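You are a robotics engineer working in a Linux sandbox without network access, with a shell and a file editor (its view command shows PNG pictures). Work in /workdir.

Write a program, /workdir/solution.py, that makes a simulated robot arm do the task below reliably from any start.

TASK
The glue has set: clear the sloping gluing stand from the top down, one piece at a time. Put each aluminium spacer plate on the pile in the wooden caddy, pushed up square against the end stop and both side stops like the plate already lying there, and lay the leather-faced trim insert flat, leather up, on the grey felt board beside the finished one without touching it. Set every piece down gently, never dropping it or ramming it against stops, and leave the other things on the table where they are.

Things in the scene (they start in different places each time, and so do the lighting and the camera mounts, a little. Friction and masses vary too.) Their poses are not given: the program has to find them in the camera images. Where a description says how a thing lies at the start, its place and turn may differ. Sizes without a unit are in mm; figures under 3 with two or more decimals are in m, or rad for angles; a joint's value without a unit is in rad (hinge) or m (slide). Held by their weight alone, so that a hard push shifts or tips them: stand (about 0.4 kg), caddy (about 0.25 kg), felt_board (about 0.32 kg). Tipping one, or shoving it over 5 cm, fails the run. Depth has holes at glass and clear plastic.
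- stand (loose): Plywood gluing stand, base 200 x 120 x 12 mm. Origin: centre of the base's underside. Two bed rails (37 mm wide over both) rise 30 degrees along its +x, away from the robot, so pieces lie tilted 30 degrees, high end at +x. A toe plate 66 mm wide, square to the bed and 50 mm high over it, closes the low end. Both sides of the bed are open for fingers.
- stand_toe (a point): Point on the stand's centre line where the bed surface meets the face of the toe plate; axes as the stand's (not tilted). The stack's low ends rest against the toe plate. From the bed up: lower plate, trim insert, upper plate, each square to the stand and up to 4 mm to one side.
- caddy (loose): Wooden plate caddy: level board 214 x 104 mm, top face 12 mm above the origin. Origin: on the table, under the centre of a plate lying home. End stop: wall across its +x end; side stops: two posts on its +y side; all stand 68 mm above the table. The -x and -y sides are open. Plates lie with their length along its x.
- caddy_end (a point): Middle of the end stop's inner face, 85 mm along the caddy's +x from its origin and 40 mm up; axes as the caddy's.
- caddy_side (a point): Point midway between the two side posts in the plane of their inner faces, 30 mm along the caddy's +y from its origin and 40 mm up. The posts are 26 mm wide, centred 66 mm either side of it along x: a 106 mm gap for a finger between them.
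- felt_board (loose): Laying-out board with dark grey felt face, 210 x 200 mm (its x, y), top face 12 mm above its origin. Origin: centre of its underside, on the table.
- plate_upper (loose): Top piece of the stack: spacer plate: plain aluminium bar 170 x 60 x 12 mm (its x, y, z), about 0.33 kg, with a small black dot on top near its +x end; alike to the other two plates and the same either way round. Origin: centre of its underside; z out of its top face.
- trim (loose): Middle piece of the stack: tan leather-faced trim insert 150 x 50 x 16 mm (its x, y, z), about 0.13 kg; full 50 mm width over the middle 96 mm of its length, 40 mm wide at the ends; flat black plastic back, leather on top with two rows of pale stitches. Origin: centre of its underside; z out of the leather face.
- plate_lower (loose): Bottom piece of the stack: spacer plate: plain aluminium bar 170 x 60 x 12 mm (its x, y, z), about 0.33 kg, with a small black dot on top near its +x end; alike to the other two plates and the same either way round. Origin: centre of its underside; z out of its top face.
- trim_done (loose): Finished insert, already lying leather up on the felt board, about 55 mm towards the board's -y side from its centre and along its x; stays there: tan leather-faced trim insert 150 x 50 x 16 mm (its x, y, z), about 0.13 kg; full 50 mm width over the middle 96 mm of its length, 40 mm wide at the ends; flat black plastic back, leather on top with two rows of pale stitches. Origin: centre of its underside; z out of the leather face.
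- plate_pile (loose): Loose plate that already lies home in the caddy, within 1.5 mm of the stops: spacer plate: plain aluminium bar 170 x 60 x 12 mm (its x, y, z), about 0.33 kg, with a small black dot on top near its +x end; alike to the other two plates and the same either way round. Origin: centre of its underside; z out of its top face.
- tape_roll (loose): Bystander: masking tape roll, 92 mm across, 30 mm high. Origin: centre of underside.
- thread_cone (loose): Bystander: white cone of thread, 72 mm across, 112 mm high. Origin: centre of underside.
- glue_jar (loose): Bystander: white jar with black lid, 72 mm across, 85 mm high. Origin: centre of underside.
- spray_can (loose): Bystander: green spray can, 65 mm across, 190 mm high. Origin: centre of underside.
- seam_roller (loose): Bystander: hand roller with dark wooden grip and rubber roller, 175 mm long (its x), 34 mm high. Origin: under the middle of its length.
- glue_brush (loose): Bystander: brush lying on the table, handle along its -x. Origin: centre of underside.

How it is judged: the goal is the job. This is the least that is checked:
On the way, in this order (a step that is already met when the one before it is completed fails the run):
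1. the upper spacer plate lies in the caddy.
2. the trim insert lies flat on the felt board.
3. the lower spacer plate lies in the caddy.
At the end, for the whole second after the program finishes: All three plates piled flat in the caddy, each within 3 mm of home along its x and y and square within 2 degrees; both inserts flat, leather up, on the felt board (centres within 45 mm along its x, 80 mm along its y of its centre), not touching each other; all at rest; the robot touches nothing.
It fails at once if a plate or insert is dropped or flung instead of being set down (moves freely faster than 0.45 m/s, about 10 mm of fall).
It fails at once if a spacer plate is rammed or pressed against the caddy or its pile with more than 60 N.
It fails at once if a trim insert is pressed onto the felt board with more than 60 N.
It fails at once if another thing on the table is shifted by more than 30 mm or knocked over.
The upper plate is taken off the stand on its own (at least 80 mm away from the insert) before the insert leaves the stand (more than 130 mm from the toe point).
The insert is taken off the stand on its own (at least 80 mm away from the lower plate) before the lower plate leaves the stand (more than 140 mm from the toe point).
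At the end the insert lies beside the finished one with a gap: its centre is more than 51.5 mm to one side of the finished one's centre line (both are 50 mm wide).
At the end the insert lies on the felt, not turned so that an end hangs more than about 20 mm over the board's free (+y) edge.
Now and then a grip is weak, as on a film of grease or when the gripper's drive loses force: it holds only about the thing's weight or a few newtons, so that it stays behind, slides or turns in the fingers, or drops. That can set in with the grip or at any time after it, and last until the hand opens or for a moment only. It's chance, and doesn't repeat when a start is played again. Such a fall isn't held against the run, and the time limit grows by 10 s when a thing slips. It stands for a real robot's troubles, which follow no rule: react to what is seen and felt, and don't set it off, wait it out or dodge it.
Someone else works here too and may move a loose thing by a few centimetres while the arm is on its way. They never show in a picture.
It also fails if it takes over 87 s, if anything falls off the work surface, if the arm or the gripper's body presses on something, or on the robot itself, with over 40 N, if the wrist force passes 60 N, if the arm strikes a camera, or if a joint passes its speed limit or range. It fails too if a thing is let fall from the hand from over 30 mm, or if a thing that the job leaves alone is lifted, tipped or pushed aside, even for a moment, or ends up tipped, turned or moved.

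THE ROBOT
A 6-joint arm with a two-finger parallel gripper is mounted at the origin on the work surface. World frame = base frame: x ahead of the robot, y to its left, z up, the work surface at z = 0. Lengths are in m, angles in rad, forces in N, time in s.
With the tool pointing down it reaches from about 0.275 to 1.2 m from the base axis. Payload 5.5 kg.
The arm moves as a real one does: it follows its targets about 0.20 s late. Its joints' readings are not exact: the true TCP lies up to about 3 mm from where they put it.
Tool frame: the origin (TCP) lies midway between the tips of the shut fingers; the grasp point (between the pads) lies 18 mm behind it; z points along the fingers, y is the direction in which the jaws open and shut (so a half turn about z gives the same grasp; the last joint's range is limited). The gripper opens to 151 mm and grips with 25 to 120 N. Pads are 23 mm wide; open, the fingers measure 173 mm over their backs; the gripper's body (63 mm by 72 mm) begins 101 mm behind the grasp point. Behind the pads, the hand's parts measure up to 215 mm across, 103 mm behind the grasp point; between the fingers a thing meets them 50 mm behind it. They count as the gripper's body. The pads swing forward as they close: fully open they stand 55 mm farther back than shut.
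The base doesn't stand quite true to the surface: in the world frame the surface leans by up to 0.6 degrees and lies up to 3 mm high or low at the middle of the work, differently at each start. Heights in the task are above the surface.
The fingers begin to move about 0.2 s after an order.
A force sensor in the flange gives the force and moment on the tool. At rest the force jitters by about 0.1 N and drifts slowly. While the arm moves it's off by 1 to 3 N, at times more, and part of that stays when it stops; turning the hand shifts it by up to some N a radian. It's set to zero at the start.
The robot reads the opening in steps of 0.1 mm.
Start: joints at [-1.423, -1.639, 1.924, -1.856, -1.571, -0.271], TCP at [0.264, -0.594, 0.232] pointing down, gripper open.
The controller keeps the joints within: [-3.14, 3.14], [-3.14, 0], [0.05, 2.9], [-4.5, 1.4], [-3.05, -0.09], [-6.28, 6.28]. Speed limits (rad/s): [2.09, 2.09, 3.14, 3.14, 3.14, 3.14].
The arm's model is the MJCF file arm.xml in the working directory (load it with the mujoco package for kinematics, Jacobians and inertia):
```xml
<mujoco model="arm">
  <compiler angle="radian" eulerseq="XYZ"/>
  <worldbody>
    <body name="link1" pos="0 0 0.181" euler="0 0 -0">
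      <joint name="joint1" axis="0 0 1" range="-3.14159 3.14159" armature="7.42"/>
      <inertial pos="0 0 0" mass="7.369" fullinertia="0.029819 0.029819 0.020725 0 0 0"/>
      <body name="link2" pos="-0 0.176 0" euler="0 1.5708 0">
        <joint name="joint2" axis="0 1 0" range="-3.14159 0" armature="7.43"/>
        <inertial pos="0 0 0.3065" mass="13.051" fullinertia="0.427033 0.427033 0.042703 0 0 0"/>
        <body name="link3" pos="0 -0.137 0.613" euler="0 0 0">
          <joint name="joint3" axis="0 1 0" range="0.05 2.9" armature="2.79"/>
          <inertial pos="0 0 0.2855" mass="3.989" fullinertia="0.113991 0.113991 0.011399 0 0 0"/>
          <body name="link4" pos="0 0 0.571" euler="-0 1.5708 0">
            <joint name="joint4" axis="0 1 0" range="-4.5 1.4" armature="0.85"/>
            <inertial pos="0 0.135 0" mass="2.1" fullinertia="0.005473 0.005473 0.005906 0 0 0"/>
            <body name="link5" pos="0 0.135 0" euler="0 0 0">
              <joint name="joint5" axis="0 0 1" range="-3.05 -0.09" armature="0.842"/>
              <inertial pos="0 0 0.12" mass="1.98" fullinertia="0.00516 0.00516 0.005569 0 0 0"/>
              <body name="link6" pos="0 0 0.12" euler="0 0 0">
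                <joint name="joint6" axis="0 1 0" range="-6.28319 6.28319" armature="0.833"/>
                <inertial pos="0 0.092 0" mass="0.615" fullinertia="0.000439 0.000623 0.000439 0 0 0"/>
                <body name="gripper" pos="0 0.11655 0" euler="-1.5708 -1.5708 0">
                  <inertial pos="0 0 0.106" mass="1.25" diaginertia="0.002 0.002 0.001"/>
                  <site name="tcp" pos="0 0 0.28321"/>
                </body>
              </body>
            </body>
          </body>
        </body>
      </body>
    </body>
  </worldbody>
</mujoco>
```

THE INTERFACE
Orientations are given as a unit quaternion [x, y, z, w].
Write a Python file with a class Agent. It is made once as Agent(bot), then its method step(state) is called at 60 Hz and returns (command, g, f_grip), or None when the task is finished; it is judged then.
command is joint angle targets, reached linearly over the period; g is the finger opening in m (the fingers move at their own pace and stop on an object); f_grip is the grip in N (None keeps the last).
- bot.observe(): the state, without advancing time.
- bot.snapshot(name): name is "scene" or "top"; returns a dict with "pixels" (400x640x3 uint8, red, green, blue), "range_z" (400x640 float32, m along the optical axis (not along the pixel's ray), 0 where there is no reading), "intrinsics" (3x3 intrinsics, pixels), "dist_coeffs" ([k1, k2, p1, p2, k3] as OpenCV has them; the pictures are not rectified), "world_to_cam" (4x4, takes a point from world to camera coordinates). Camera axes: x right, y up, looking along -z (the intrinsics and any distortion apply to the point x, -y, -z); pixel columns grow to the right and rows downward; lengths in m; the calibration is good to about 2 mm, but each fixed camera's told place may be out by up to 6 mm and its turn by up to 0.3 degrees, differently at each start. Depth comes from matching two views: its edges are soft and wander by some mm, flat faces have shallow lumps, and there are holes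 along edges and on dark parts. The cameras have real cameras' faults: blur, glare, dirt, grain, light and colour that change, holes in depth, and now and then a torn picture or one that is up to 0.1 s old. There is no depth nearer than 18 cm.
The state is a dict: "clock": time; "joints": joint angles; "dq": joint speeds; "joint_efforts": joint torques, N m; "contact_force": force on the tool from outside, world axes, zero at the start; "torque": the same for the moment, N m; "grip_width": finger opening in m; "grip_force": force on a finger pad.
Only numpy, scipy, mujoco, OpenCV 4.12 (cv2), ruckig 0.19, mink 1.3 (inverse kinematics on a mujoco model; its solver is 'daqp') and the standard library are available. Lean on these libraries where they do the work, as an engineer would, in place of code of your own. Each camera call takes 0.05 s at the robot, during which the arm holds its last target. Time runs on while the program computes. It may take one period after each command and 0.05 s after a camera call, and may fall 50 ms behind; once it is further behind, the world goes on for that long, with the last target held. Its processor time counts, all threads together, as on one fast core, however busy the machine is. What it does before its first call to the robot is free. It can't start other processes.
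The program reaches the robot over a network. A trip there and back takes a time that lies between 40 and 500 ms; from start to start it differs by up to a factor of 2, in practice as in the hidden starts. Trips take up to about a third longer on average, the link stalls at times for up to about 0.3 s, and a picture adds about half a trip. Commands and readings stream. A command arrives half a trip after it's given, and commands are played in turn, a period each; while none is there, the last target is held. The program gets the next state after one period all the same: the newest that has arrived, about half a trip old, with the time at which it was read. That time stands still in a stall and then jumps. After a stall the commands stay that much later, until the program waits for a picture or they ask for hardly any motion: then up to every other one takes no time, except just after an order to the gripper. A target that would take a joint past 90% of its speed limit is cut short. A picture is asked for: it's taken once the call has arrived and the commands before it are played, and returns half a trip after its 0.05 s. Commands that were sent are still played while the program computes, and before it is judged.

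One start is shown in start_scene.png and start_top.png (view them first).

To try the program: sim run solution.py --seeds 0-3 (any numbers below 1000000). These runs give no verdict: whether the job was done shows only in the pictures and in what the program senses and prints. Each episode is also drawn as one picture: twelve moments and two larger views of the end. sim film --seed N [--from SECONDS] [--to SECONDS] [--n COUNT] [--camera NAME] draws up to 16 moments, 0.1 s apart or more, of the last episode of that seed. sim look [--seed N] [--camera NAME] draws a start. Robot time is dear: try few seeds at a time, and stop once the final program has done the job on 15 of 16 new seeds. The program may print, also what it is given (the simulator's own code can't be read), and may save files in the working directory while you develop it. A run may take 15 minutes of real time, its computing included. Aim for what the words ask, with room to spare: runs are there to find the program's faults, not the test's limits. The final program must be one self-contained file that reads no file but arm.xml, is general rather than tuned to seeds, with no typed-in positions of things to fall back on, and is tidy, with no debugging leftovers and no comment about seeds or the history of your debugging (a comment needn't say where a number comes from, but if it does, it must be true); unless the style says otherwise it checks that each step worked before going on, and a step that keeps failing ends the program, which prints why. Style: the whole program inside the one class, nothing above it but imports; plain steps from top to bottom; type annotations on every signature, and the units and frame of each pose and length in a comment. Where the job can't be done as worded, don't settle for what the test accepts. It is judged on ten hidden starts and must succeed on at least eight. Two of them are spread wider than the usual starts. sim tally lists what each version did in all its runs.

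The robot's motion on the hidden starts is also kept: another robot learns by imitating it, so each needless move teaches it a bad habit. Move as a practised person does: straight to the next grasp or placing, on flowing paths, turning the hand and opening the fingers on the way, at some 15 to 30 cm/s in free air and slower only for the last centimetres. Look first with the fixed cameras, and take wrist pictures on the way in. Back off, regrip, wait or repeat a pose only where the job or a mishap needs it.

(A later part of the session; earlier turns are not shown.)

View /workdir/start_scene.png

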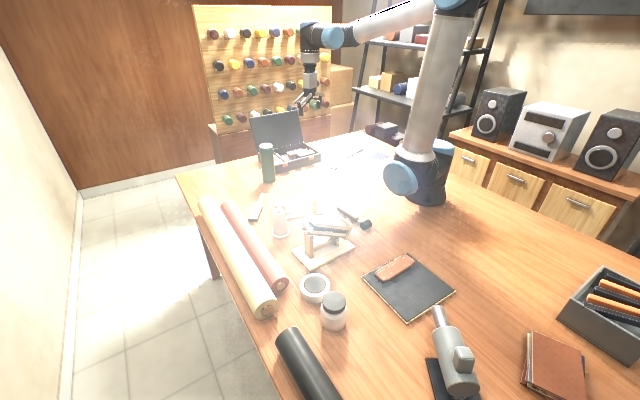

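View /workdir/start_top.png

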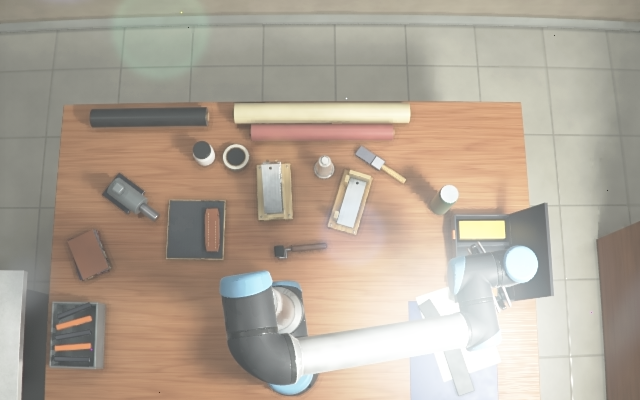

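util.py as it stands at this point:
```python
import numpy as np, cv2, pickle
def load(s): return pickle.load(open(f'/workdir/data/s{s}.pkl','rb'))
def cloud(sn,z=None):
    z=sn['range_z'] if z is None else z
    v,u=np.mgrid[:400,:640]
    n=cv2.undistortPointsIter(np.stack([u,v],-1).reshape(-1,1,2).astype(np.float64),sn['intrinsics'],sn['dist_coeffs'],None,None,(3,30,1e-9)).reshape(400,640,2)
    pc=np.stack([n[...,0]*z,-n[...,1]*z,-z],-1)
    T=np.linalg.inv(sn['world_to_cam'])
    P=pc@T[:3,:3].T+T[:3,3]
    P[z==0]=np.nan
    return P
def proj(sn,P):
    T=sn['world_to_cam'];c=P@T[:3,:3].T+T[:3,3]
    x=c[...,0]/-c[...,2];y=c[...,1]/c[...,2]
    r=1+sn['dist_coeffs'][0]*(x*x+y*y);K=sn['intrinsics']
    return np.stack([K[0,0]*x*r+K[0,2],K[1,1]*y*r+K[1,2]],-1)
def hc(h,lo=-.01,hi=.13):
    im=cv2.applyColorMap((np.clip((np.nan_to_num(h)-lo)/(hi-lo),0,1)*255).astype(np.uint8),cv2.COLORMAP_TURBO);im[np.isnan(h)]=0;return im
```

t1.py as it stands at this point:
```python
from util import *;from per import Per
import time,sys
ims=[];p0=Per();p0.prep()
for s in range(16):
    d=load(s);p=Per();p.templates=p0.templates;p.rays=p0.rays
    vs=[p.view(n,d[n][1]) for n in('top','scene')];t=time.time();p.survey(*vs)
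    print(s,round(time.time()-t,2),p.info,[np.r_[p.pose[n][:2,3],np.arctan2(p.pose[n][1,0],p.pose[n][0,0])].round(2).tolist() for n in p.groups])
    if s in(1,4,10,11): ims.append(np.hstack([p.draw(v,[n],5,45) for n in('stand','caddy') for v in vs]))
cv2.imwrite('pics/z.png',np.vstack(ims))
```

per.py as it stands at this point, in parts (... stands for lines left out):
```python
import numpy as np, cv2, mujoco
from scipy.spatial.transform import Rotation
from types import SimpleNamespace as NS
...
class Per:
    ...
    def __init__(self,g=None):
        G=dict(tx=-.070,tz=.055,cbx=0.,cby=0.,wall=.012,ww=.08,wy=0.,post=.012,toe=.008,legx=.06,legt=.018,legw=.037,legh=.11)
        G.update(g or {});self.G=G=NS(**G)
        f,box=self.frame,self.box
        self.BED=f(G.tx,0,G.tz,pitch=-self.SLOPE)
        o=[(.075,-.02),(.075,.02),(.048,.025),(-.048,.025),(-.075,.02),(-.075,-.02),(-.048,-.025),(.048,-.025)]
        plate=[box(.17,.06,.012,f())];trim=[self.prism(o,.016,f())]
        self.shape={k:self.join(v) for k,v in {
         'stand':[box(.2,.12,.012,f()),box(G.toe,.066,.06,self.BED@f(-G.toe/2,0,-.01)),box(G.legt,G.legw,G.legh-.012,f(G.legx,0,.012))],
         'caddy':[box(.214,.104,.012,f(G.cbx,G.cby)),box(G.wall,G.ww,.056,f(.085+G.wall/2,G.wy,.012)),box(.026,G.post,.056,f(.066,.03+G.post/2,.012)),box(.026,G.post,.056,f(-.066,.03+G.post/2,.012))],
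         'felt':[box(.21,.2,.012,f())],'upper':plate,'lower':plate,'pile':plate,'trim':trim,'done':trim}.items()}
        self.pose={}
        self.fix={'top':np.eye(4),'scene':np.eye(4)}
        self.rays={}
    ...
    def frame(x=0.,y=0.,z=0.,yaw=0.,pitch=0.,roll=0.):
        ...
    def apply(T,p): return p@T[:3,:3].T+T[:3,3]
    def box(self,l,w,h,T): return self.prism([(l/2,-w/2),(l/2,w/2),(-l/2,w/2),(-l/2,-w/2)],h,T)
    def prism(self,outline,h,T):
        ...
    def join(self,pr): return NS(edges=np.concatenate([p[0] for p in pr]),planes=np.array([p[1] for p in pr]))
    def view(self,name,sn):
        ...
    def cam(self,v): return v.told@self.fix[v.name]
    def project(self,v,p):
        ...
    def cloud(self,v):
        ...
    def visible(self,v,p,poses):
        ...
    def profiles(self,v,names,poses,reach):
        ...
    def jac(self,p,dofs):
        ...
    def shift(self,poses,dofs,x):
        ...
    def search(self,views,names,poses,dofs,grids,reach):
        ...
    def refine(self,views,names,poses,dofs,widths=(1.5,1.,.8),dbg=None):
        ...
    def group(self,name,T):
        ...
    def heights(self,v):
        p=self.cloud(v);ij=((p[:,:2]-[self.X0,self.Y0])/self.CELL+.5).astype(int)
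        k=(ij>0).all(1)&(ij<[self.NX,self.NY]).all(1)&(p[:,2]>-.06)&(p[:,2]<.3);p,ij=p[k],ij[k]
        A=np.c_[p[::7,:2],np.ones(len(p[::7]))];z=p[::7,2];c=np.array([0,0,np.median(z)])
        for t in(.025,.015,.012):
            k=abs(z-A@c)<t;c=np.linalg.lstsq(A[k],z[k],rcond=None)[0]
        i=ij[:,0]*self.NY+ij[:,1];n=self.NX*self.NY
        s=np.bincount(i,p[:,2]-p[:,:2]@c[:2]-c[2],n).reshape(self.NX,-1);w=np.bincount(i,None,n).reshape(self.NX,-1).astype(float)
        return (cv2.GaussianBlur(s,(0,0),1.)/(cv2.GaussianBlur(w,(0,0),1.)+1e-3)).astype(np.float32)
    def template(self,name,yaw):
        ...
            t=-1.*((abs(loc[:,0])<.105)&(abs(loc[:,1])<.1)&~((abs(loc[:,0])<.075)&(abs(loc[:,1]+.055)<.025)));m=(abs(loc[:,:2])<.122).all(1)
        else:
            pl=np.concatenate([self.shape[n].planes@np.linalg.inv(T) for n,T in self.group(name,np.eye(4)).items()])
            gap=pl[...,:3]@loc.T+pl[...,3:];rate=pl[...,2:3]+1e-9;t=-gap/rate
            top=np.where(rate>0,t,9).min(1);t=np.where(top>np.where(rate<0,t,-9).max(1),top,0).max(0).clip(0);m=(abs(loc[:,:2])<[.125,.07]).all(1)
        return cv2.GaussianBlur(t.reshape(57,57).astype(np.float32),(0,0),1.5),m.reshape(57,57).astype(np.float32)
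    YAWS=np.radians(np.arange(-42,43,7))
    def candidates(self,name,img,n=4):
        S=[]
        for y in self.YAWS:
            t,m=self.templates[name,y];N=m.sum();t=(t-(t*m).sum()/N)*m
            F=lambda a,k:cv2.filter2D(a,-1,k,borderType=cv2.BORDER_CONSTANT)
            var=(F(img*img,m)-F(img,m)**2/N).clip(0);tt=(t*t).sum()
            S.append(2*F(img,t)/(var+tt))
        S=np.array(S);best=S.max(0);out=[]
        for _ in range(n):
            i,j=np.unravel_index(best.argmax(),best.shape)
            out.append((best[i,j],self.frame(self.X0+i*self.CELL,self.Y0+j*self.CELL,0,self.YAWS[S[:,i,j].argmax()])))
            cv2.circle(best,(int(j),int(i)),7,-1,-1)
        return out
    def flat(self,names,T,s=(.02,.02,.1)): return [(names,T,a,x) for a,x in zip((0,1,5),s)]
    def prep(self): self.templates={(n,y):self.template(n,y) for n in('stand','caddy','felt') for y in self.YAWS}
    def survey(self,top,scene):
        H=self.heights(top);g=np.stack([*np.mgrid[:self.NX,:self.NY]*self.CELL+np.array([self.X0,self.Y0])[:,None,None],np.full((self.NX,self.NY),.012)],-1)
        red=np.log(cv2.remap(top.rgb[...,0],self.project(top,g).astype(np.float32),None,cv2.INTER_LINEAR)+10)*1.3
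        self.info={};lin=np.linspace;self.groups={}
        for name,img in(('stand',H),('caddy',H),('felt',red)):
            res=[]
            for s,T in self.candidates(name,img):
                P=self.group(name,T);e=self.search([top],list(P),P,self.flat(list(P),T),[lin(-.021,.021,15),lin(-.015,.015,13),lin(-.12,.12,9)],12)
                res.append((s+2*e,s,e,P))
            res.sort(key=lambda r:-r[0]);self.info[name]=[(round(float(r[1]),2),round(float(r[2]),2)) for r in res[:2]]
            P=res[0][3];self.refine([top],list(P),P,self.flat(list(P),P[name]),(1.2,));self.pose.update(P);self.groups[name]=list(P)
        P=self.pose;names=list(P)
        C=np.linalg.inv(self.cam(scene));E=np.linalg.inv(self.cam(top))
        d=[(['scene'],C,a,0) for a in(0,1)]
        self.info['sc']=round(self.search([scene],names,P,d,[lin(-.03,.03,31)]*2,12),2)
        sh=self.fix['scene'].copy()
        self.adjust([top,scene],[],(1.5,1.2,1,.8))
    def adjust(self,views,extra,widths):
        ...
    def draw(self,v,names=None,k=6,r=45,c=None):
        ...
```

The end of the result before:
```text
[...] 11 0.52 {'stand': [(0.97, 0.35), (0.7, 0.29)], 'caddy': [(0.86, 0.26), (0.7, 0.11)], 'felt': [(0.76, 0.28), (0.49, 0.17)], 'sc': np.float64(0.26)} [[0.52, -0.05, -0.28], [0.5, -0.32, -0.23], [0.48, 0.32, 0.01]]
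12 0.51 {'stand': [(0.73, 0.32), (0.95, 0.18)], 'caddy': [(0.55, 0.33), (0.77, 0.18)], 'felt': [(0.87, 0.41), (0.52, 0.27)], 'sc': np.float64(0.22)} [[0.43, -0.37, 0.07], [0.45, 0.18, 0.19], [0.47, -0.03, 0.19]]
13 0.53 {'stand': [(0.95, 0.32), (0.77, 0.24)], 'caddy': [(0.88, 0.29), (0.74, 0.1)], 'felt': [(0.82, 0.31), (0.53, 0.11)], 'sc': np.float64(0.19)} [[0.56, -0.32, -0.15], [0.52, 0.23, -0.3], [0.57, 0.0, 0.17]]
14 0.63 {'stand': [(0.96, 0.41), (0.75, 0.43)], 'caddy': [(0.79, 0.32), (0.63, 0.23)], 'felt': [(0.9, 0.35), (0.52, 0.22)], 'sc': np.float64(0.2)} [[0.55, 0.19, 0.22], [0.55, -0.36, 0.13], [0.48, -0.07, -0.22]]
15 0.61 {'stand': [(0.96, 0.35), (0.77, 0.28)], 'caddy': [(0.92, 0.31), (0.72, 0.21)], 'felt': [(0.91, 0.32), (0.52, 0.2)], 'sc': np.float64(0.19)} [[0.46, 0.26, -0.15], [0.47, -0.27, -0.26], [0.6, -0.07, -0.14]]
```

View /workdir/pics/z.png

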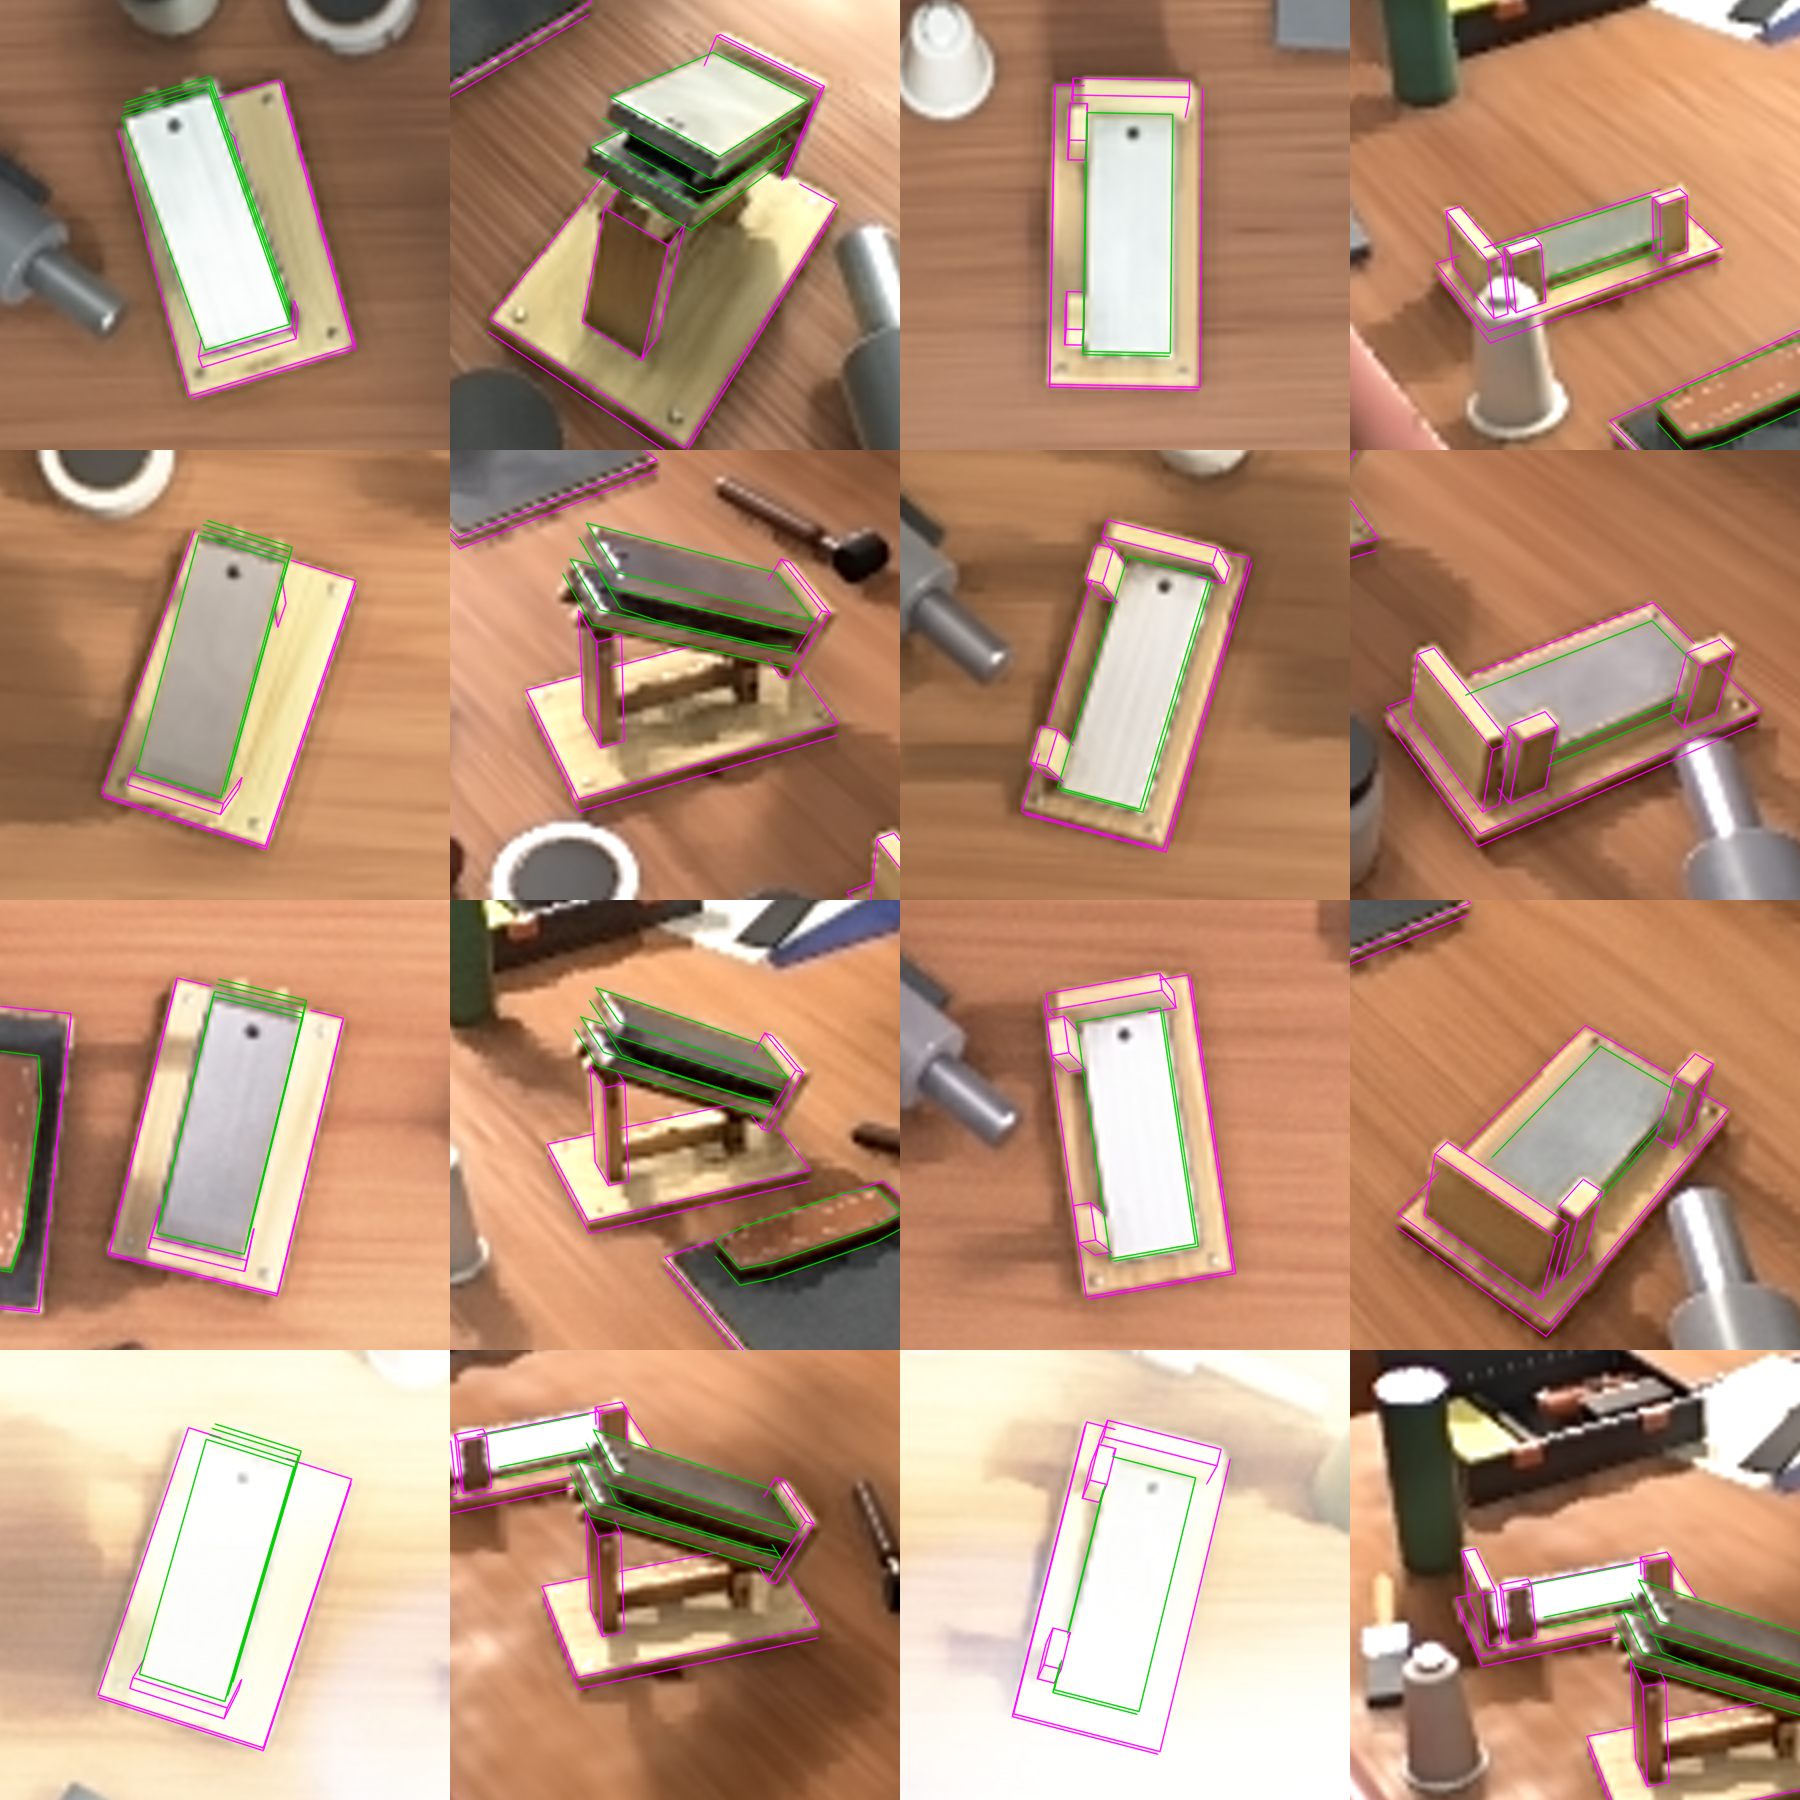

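```bash
cd /workdir; cat > t2.py <<'E'
from util import *;from per import Per
import copy
from multiprocessing import Pool
p0=Per();p0.prep();D={};S={}
for s in range(16):
    if s==12: continue
    d=load(s);p=Per();p.templates=p0.templates;p.rays=p0.rays
    vs=[p.view(n,d[n][1]) for n in('top','scene')];p.survey(*vs);S[s]=(vs,p.pose,p.fix,p.groups)
def one(a):
    s,G=a;vs,pose,fix,gr=S[s];p=Per(G);p.fix=dict(fix);p.groups=gr;p.pose=dict(pose)
    B0=Per().BED
    for n in('upper','trim','lower'): p.pose[n]=pose['stand']@p.BED@np.linalg.inv(B0)@np.linalg.inv(pose['stand'])@pose[n]
    p.adjust(vs,[],(1.2,.8,.8))
    ps=p.last.ps
    return sum((q.r[:,q.m]*q.w).sum() for q in ps)/sum(q.w.sum() for q in ps)
G=dict(vars(p0.G))
with Pool(4) as P:
  for it in range(2):
    for k in ('tx','tz','cbx','cby','wall','ww','wy','post','toe','legx','legt','legw'):
        ds=np.arange(-3,4)*(.002 if it==0 else .001)
        sc=[np.mean(P.map(one,[(s,{**G,k:G[k]+x}) for s in S])) for x in ds]
        G[k]=round(G[k]+ds[np.argmax(sc)],4);print(k,G[k],np.round(sc,3),flush=True)
print(G)
d=load(12);cv2.imwrite('pics/z.png',np.vstack([np.hstack([x['pixels'][...,::-1] for x in d[n]]) for n in('top','scene')]))
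E
export OPENBLAS_NUM_THREADS=1; python t2.py
```

View /workdir/pics/z.png

```text
tx -0.072 [0.502 0.508 0.511 0.509 0.507 0.504 0.501]
tz 0.053 [0.503 0.512 0.514 0.511 0.502 0.489 0.475]
cbx 0.004 [0.511 0.51  0.508 0.514 0.524 0.527 0.519]
cby 0.004 [0.508 0.49  0.497 0.527 0.561 0.57  0.549]
wall 0.014 [0.561 0.56  0.56  0.57  0.576 0.573 0.563]
ww 0.074 [0.577 0.577 0.577 0.576 0.576 0.576 0.575]
wy -0.002 [0.576 0.579 0.58  0.577 0.573 0.571 0.57 ]
post 0.014 [0.57  0.571 0.574 0.58  0.583 0.578 0.57 ]
toe 0.014 [0.586 0.585 0.584 0.583 0.584 0.586 0.588]
legx 0.062 [0.58  0.58  0.584 0.588 0.588 0.586 0.584]
legt 0.014 [0.59  0.591 0.59  0.588 0.586 0.584 0.582]
legw 0.037 [0.59  0.59  0.591 0.591 0.59  0.588 0.586]
tx -0.073 [0.589 0.592 0.592 0.591 0.588 0.583 0.577]
tz 0.052 [0.588 0.591 0.592 0.592 0.59  0.587 0.581]
cbx 0.004 [0.581 0.586 0.59  0.592 0.591 0.586 0.58 ]
cby 0.004 [0.56  0.579 0.591 0.592 0.586 0.573 0.553]
wall 0.014 [0.58  0.585 0.59  0.592 0.592 0.589 0.584]
ww 0.077 [0.59  0.591 0.592 0.592 0.593 0.593 0.593]
wy -0.002 [0.591 0.592 0.593 0.593 0.592 0.59  0.588]
post 0.014 [0.586 0.589 0.592 0.593 0.592 0.588 0.583]
toe 0.013 [0.591 0.593 0.593 0.593 0.592 0.591 0.59 ]
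legx 0.063 [0.585 0.588 0.591 0.593 0.594 0.593 0.591]
legt 0.013 [0.592 0.593 0.594 0.594 0.593 0.592 0.591]
legw 0.037 [0.593 0.593 0.594 0.594 0.594 0.593 0.592]
{'tx': np.float64(-0.073), 'tz': np.float64(0.052), 'cbx': np.float64(0.004), 'cby': np.float64(0.004), 'wall': np.float64(0.014), 'ww': np.float64(0.077), 'wy': np.float64(-0.002), 'post': np.float64(0.014), 'toe': np.float64(0.013), 'legx': np.float64(0.063), 'legt': np.float64(0.013), 'legw': np.float64(0.037), 'legh': 0.11}
```

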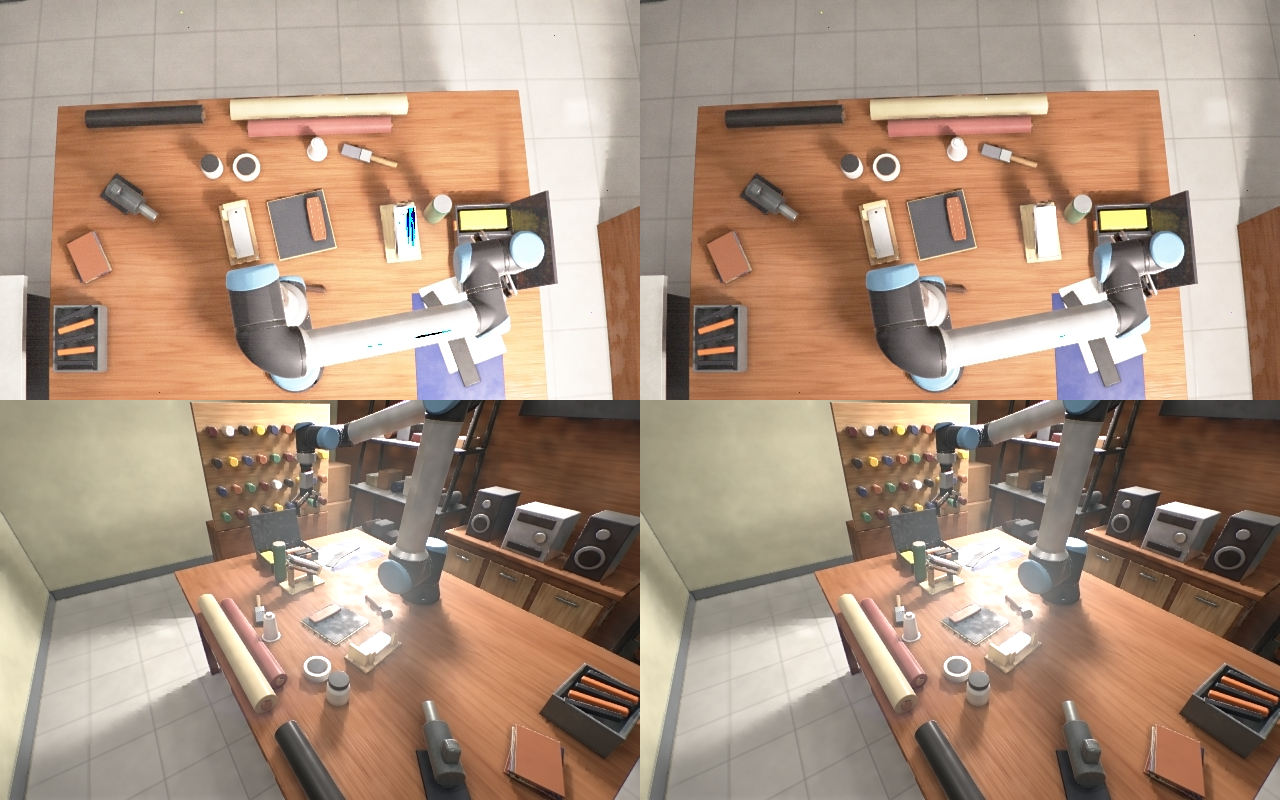

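```bash
cd /workdir; python - <<'E'
s=open('per.py').read()
s=s.replace("G=dict(tx=-.070,tz=.055,cbx=0.,cby=0.,wall=.012,ww=.08,wy=0.,post=.012,toe=.008,legx=.06,legt=.018,legw=.037,legh=.11)","G=dict(tx=-.073,tz=.052,cbx=.004,cby=.004,wall=.014,ww=.078,wy=-.001,post=.014,toe=.012,legx=.063,legt=.014,legw=.037,legh=.11)")
s=s.replace("return (cv2.GaussianBlur(s,(0,0),1.)/(cv2.GaussianBlur(w,(0,0),1.)+1e-3)).astype(np.float32)","return cv2.GaussianBlur(np.dstack([s,w]).astype(np.float32),(0,0),1.)")
s=s.replace("def candidates(self,name,img,n=4):","def candidates(self,name,img,ok,n=4):")
s=s.replace("""            t,m=self.templates[name,y];N=m.sum();t=(t-(t*m).sum()/N)*m
""","""            t,m=self.templates[name,y];t=t*m
""").replace("""            var=(F(img*img,m)-F(img,m)**2/N).clip(0);tt=(t*t).sum()
            S.append(2*F(img,t)/(var+tt))""","""            N=F(ok,m)+1;a=F(img*ok,m);b=F(ok,t)
            S.append(2*(F(img*ok,t)-a*b/N)/(F(img*img*ok,m)-a*a/N+F(ok,t*t)-b*b/N+.05*(t*t).sum())*(N>.5*m.sum()))""")
s=s.replace("H=self.heights(top);g=","H=self.heights(top)+self.heights(scene);ok=(H[...,1]>.3).astype(np.float32);H=H[...,0]/(H[...,1]+1e-3);ok[H>.2]=0;g=")
s=s.replace("for name,img in(('stand',H),('caddy',H),('felt',red)):","for name,img,k in(('stand',H,ok),('caddy',H,ok),('felt',red,ok*0+1)):").replace("self.candidates(name,img)","self.candidates(name,img,k)").replace("s+2*e","s+1.5*e")
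open('per.py','w').write(s)
E
export OPENBLAS_NUM_THREADS=1; python t1.py
cat > proto_body.py <<'E'
import pickle,time,mink
class Agent(Per):
    def __init__(self,bot):
        Per.__init__(self);self.prep();self.bot=bot
        self.m=mujoco.MjModel.from_xml_path('arm.xml');self.d=mujoco.MjData(self.m)
        self.log=[];self.snaps=[];self.tag=''
        self.st=bot.observe();self.q=self.st['joints'].copy();self.g=.15;self.f=60
        T=self.fk(self.q);self.FLIP=self.frame(roll=np.pi)
        if T[0,0]<0:self.FLIP=self.frame(roll=np.pi,yaw=np.pi)
        print(T.round(2))
        self.T=T@self.FLIP;self.gen=self.run()
    def fk(self,q):
        self.d.qpos[:]=q;mujoco.mj_kinematics(self.m,self.d);mujoco.mj_comPos(self.m,self.d)
        T=np.eye(4);T[:3,:3]=self.d.site_xmat[0].reshape(3,3);T[:3,3]=self.d.site_xpos[0];return T
    def ik(self,T):
        self.T=T;T=T@self.FLIP;J=np.zeros((6,6))
        for _ in range(3):
            C=self.fk(self.q);mujoco.mj_jacSite(self.m,self.d,J[:3],J[3:],0)
            self.q=self.q+np.linalg.solve(J,np.r_[T[:3,3]-C[:3,3],cv2.Rodrigues(T[:3,:3]@C[:3,:3].T)[0].ravel()])
    def step(self,st):
        self.st=st
        try: next(self.gen)
        except StopIteration:
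            f='/workdir/data/run_%d.pkl'%time.time_ns();pickle.dump(dict(log=self.log,snaps=self.snaps),open(f,'wb'));print(f);return None
        self.log.append(dict(st,tag=self.tag,T=self.T.copy(),A=self.fk(st['joints'])@self.FLIP,g=self.g))
        return self.q.copy(),self.g,self.f
    def go(self,T,v=.25,tag=''):
        self.tag=tag;A=self.T.copy();r=cv2.Rodrigues(A[:3,:3].T@T[:3,:3])[0]
        n=int(60*max(.4,1.6*np.linalg.norm(T[:3,3]-A[:3,3])/v,2*np.linalg.norm(r)))
        for i in range(1,n+1):
            s=i/n;s=s**3*(10-15*s+6*s*s);B=A.copy();B[:3,3]+=s*(T[:3,3]-A[:3,3]);B[:3,:3]=A[:3,:3]@cv2.Rodrigues(r*s)[0];self.ik(B);yield
    def wait(self,t,tag='wait'):
        self.tag=tag
        for _ in range(int(t*60)):yield
    def look(self,tag):
        sn={n:self.bot.snapshot(n) for n in('top','scene')}
        self.snaps.append(dict(sn,tag=tag,st=self.bot.observe(),pose=dict(self.pose),fix=dict(self.fix),T=self.T.copy()))
        return [self.view(n,sn[n]) for n in sn]
    def creep(self,ax,dist,v,thr,tag):
        self.tag=tag;A=self.T.copy();d=A[:3,:3]@ax;f0=self.st['contact_force'].copy()
        for i in range(int(dist/v*60)):
            B=A.copy();B[:3,3]+=d*v*i/60;self.ik(B);yield
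            if -(self.st['contact_force']-f0)@d>thr:
                C=self.fk(self.st['joints']);print(tag,'contact at',(C[:3,3]-A[:3,3])@d,'cmd',v*i/60);B[:3,3]=A[:3,3]+d*((C[:3,3]-A[:3,3])@d);self.ik(B);break
        yield from self.wait(.6,tag+'_after')
    def run(self):
        f=self.frame;self.survey(*self.look('start'));P=self.pose;print(self.info)
        back=lambda w:.08-np.sqrt(.08**2-(w/2)**2)
        dz=0
        for n,h,w,dest in(('upper',.012,.06,P['caddy']@f(0,0,.024)),('trim',.016,.05,P['done']@f(0,.09)),('lower',.012,.06,P['caddy']@f(0,0,.036))):
            self.g=.03 if n=='upper' else w+.025
            hov=P[n]@f(0,0,.09)
            up=self.T.copy();up[2,3]=max(.24,up[2,3]);yield from self.go(up,tag='up')
            yield from self.go(hov,tag='tostand');yield from self.wait(.4);self.look('hover_'+n)
            if n=='upper':
                yield from self.go(P[n]@f(0,0,h+.012-back(.03)));yield from self.wait(.4)
                yield from self.creep(np.array([0,0,-1.]),.025,.01,3,'touch')
                dz=(np.linalg.inv(P[n])@self.T)[2,3]+back(.03)-h;print('dz',dz)
                self.g=w+.025;yield from self.wait(.7,'open')
            grip=f(0,0,.003-back(w))
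            yield from self.go(P[n]@f(0,0,dz)@grip,.1,'down');yield from self.wait(.3)
            self.g=w-.02;yield from self.wait(1.2,'close');self.look('gripped_'+n)
            yield from self.go(self.T@f(.004,0,.08),.15,'lift');yield from self.wait(.5)
            up=dest@grip;up[2,3]=.2
            yield from self.go(up,tag='carry');yield from self.wait(.4);self.look('high_'+n)
            o=f(-.012,-.012,0) if n!='trim' else f()
            yield from self.go(dest@o@f(0,0,.06)@grip,tag='lower');yield from self.wait(.4);self.look('hover2_'+n)
            yield from self.go(dest@o@f(0,0,.010)@grip,.1,tag='lower');yield from self.wait(.5);self.look('low_'+n)
            if n!='trim':
                yield from self.creep(np.array([0,1.,0]),.02,.01,30,'pushy')
                yield from self.creep(np.array([1.,0,0]),.02,.01,30,'pushx')
            yield from self.creep(np.array([0,0,-1.]),.02,.01,5,'set')
            self.g=w+.025;yield from self.wait(.8,'release')
            yield from self.go(self.T@f(0,0,.08),tag='up');self.look('after_'+n)
E
cat per.py proto_body.py > proto.py
cat > run.sh <<'E'
#!/bin/bash
sim run $1 --seeds $2 $3 > log.txt; python - <<'P'
import re,os
t=open('log.txt').read()
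for b in re.split(r'(?m)^(?=seed \d+:)',t):
    s=re.match(r'seed (\d+)',b);f=re.search(r'/workdir/data/run_\d+.pkl',b)
    if s and f: os.rename(f[0],f'data/r{s[1]}.pkl')
print(t)
P
E
chmod +x run.sh; ./run.sh proto.py 0-1
```

```text
0 1.37 {'stand': [(0.89, 0.4), (0.68, 0.29)], 'caddy': [(0.82, 0.58), (0.81, 0.15)], 'felt': [(0.55, 0.22), (0.58, 0.16)], 'sc': np.float64(0.13)} [[0.56, -0.33, -0.28], [0.57, 0.22, 0.14], [0.23, 0.17, 0.13]]
1 1.3 {'stand': [(0.87, 0.4), (0.65, 0.3)], 'caddy': [(0.85, 0.25), (0.8, 0.17)], 'felt': [(0.76, 0.32), (0.57, 0.26)], 'sc': np.float64(0.22)} [[0.56, 0.39, 0.27], [0.57, -0.17, -0.05], [0.55, 0.11, 0.02]]
2 1.3 {'stand': [(0.87, 0.42), (0.7, 0.13)], 'caddy': [(0.88, 0.52), (0.8, 0.11)], 'felt': [(0.68, 0.27), (0.51, 0.18)], 'sc': np.float64(0.14)} [[0.64, -0.11, -0.25], [0.6, 0.18, -0.27], [0.39, -0.33, -0.18]]
3 1.32 {'stand': [(0.87, 0.33), (0.66, 0.3)], 'caddy': [(0.86, 0.43), (0.8, 0.17)], 'felt': [(0.74, 0.31), (0.52, 0.19)], 'sc': np.float64(0.27)} [[0.51, 0.29, 0.05], [0.55, -0.27, -0.2], [0.61, 0.05, -0.0]]
4 1.22 {'stand': [(0.87, 0.34), (0.7, 0.22)], 'caddy': [(0.89, 0.49), (0.81, 0.15)], 'felt': [(0.69, 0.34), (0.59, 0.14)], 'sc': np.float64(0.29)} [[0.58, 0.09, -0.26], [0.5, 0.37, -0.2], [0.49, -0.29, -0.02]]
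5 1.33 {'stand': [(0.87, 0.51), (0.69, 0.35)], 'caddy': [(0.9, 0.52), (0.8, 0.15)], 'felt': [(0.69, 0.25), (0.55, 0.14)], 'sc': np.float64(0.22)} [[0.52, -0.23, -0.13], [0.62, 0.04, -0.27], [0.5, 0.38, -0.13]]
6 1.29 {'stand': [(0.89, 0.34), (0.7, 0.24)], 'caddy': [(0.83, 0.42), (0.81, 0.1)], 'felt': [(0.75, 0.32), (0.47, 0.25)], 'sc': np.float64(0.29)} [[0.54, -0.36, -0.07], [0.59, -0.08, -0.1], [0.53, 0.37, 0.18]]
7 1.27 {'stand': [(0.87, 0.45), (0.73, 0.28)], 'caddy': [(0.88, 0.5), (0.81, 0.15)], 'felt': [(0.69, 0.38), (0.61, 0.1)], 'sc': np.float64(0.25)} [[0.46, -0.31, -0.17], [0.43, 0.26, 0.19], [0.59, -0.03, -0.11]]
8 1.2 {'stand': [(0.88, 0.42), (0.67, 0.22)], 'caddy': [(0.78, 0.51), (0.7, 0.21)], 'felt': [(0.77, 0.33), (0.54, 0.17)], 'sc': np.float64(0.29)} [[0.46, -0.34, 0.01], [0.52, -0.07, 0.2], [0.4, 0.35, -0.03]]
9 1.27 {'stand': [(0.86, 0.31), (0.65, 0.21)], 'caddy': [(0.87, 0.45), (0.68, 0.2)], 'felt': [(0.72, 0.24), (0.52, 0.2)], 'sc': np.float64(0.27)} [[0.48, -0.21, 0.04], [0.51, 0.34, -0.21], [0.52, 0.07, -0.02]]
10 1.22 {'stand': [(0.89, 0.38), (0.72, 0.3)], 'caddy': [(0.88, 0.52), (0.81, 0.15)], 'felt': [(0.67, 0.29), (0.52, 0.22)], 'sc': np.float64(0.25)} [[0.5, -0.16, -0.21], [0.51, 0.38, 0.2], [0.49, 0.06, -0.08]]
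11 1.21 {'stand': [(0.87, 0.33), (0.7, 0.19)], 'caddy': [(0.84, 0.39), (0.82, 0.16)], 'felt': [(0.63, 0.28), (0.49, 0.13)], 'sc': np.float64(0.29)} [[0.52, -0.05, -0.28], [0.5, -0.32, -0.22], [0.48, 0.32, 0.01]]
12 1.26 {'stand': [(0.88, 0.36), (0.66, 0.26)], 'caddy': [(0.67, 0.47), (0.81, 0.13)], 'felt': [(0.75, 0.41), (0.57, 0.16)], 'sc': np.float64(0.25)} [[0.43, -0.37, 0.07], [0.45, 0.18, 0.19], [0.47, -0.03, 0.19]]
13 1.14 {'stand': [(0.86, 0.4), (0.64, 0.29)], 'caddy': [(0.89, 0.53), (0.81, 0.09)], 'felt': [(0.7, 0.31), (0.53, 0.13)], 'sc': np.float64(0.24)} [[0.56, -0.32, -0.15], [0.52, 0.23, -0.3], [0.57, 0.0, 0.17]]
14 1.13 {'stand': [(0.89, 0.45), (0.67, 0.4)], 'caddy': [(0.8, 0.36), (0.81, 0.13)], 'felt': [(0.78, 0.35), (0.47, 0.23)], 'sc': np.float64(0.23)} [[0.55, 0.19, 0.22], [0.54, -0.36, 0.13], [0.47, -0.07, -0.22]]
15 1.23 {'stand': [(0.87, 0.36), (0.7, 0.29)], 'caddy': [(0.87, 0.47), (0.81, 0.14)], 'felt': [(0.79, 0.32), (0.54, 0.12)], 'sc': np.float64(0.22)} [[0.46, 0.26, -0.15], [0.46, -0.27, -0.26], [0.6, -0.07, -0.14]]
seed 0: stopped at 73.05 s: the program stopped with an error, or used up its computing time (73.05 s, 0.72 s of it while the program computed)
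  peaks (forces smoothed over 0.04 s; joint_speed as a share of its limit): {'wrist_N': 50.48, 'joint_speed': 0.44}
  printed:
    Traceback (most recent call last):
      File "/workdir/proto.py", line 210, in step
        try: next(self.gen)
             ~~~~^^^^^^^^^^
    StopIteration
    
    During handling of the above exception, another exception occurred:
    
    Traceback (most recent call last):
      File "/workdir/proto.py", line 212, in step
        f='/workdir/data/run_%d.pkl'%time.time_ns();pickle.dump(dict(log=self.log,snaps=self.snaps),open(f,'wb'));print(f);return None
                                                    ~~~~~~~~~~~^^^^^^^^^^^^^^^^^^^^^^^^^^^^^^^^^^^^^^^^^^^^^^^^^^
    OSError: [Errno 27] File too large
    [[ 0.41 -0.91 -0.    0.26]
     [-0.91 -0.41  0.   -0.59]
     [-0.    0.   -1.    0.23]
     [ 0.    0.    0.    1.  ]]
    {'stand': [(0.88, 0.4), (0.71, 0.3)], 'caddy': [(0.85, 0.58), (0.8, 0.16)], 'felt': [(0.55, 0.22), (0.58, 0.16)], 'sc': np.float64(0.13)}
    touch contact at 0.008125478560496986 cmd 0.0105
    dz 0.003874521439502992
    set contact at 0.005658288489718655 cmd 0.009666666666666665
    set contact at 0.0053308495464601926 cmd 0.007500000000000001
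seed 1: stopped at 45.39 s: the force at the wrist passed 60 N (45.39 s, 0.74 s of it while the program computed)
  peaks (forces smoothed over 0.04 s; joint_speed as a share of its limit): {'wrist_N': 61.36, 'joint_speed': 0.45}
  printed:
    [[ 0.41 -0.91 -0.    0.26]
     [-0.91 -0.41  0.   -0.59]
     [-0.    0.   -1.    0.23]
     [ 0.    0.    0.    1.  ]]
    {'stand': [(0.88, 0.4), (0.67, 0.3)], 'caddy': [(0.82, 0.49), (0.74, 0.23)], 'felt': [(0.76, 0.32), (0.57, 0.26)], 'sc': np.float64(0.22)}
    touch contact at 0.014625042711170474 cmd 0.017
    dz -0.0026250427111705506
    set contact at 0.005382709239632416 cmd 0.007666666666666667
seed 0 drawn, picture: /workdir/pics/film_18_0.png
seed 1 drawn, picture: /workdir/pics/film_18_1.png
2 run
```

View /workdir/pics/film_18_1.png

```bash
cd /workdir; ls -la data | tail -22; df -h . | tail -1
```

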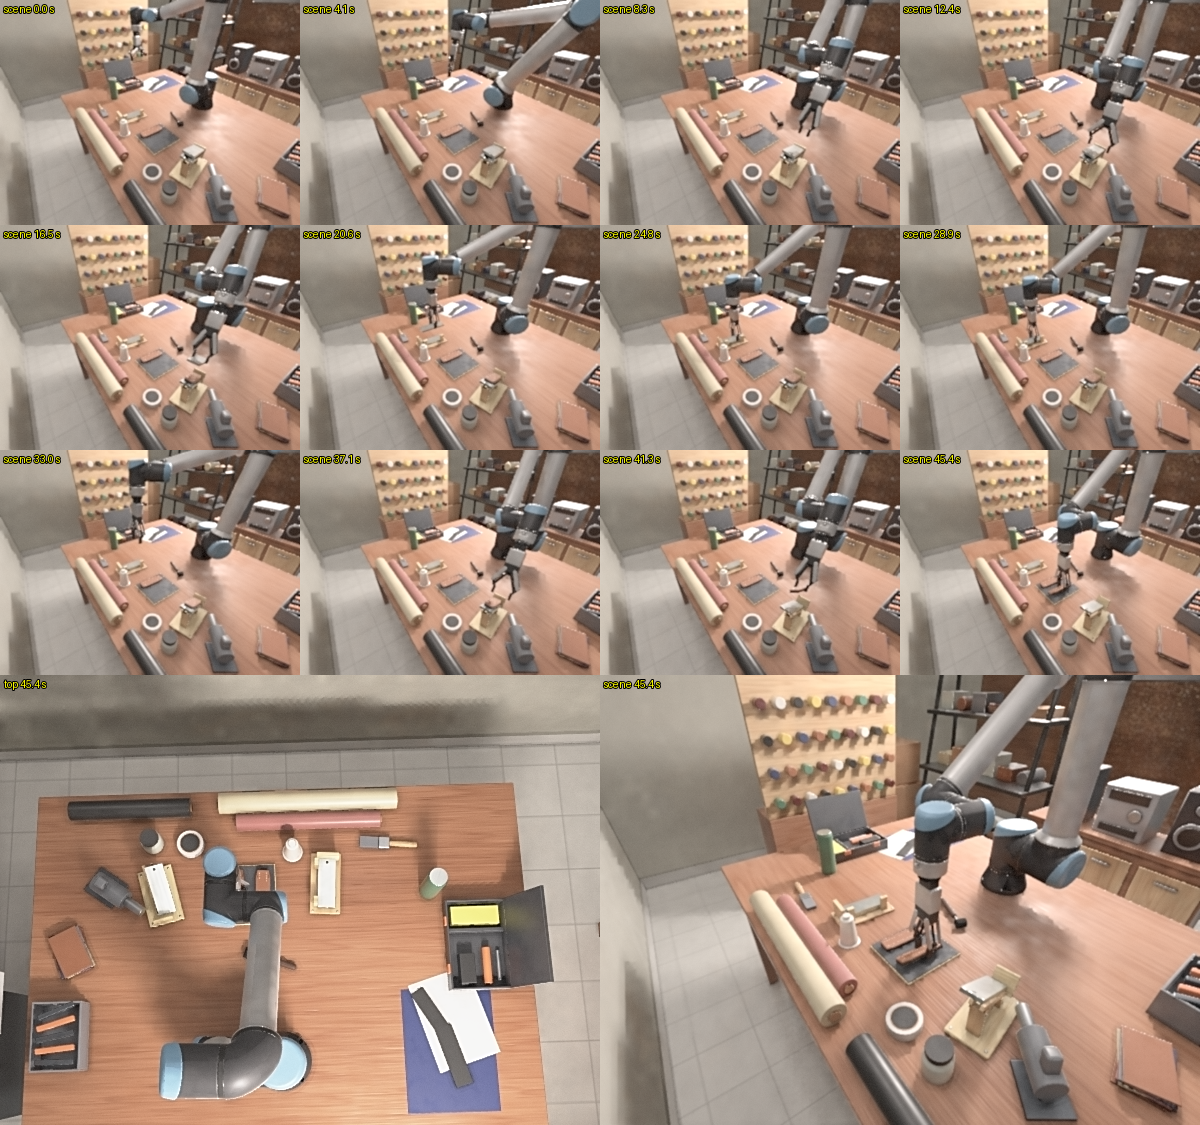

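```text
total 205624
drwxr-xr-x 2 agent agent     4096 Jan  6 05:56 .
drwxr-xr-x 4 agent agent     4096 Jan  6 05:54 ..
-rw-r--r-- 1 agent agent 67108864 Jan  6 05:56 run_1799214974056340239.pkl
-rw-r--r-- 1 agent agent 14340351 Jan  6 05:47 s0.pkl
-rw-r--r-- 1 agent agent 14340351 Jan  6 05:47 s1.pkl
-rw-r--r-- 1 agent agent  7170547 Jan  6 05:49 s10.pkl
-rw-r--r-- 1 agent agent  7170547 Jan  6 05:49 s11.pkl
-rw-r--r-- 1 agent agent  7170547 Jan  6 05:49 s12.pkl
-rw-r--r-- 1 agent agent  7170547 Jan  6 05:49 s13.pkl
-rw-r--r-- 1 agent agent  7170547 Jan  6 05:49 s14.pkl
-rw-r--r-- 1 agent agent  7170547 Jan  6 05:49 s15.pkl
-rw-r--r-- 1 agent agent 14340351 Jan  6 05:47 s2.pkl
-rw-r--r-- 1 agent agent 14340351 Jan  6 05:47 s3.pkl
-rw-r--r-- 1 agent agent  7170547 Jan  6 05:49 s4.pkl
-rw-r--r-- 1 agent agent  7170547 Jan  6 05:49 s5.pkl
-rw-r--r-- 1 agent agent  7170547 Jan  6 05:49 s6.pkl
-rw-r--r-- 1 agent agent  7170547 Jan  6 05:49 s7.pkl
-rw-r--r-- 1 agent agent  7170547 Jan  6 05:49 s8.pkl
-rw-r--r-- 1 agent agent  7170547 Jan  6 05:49 s9.pkl
/dev/vda        252G  2.1G   80G   3% /
```

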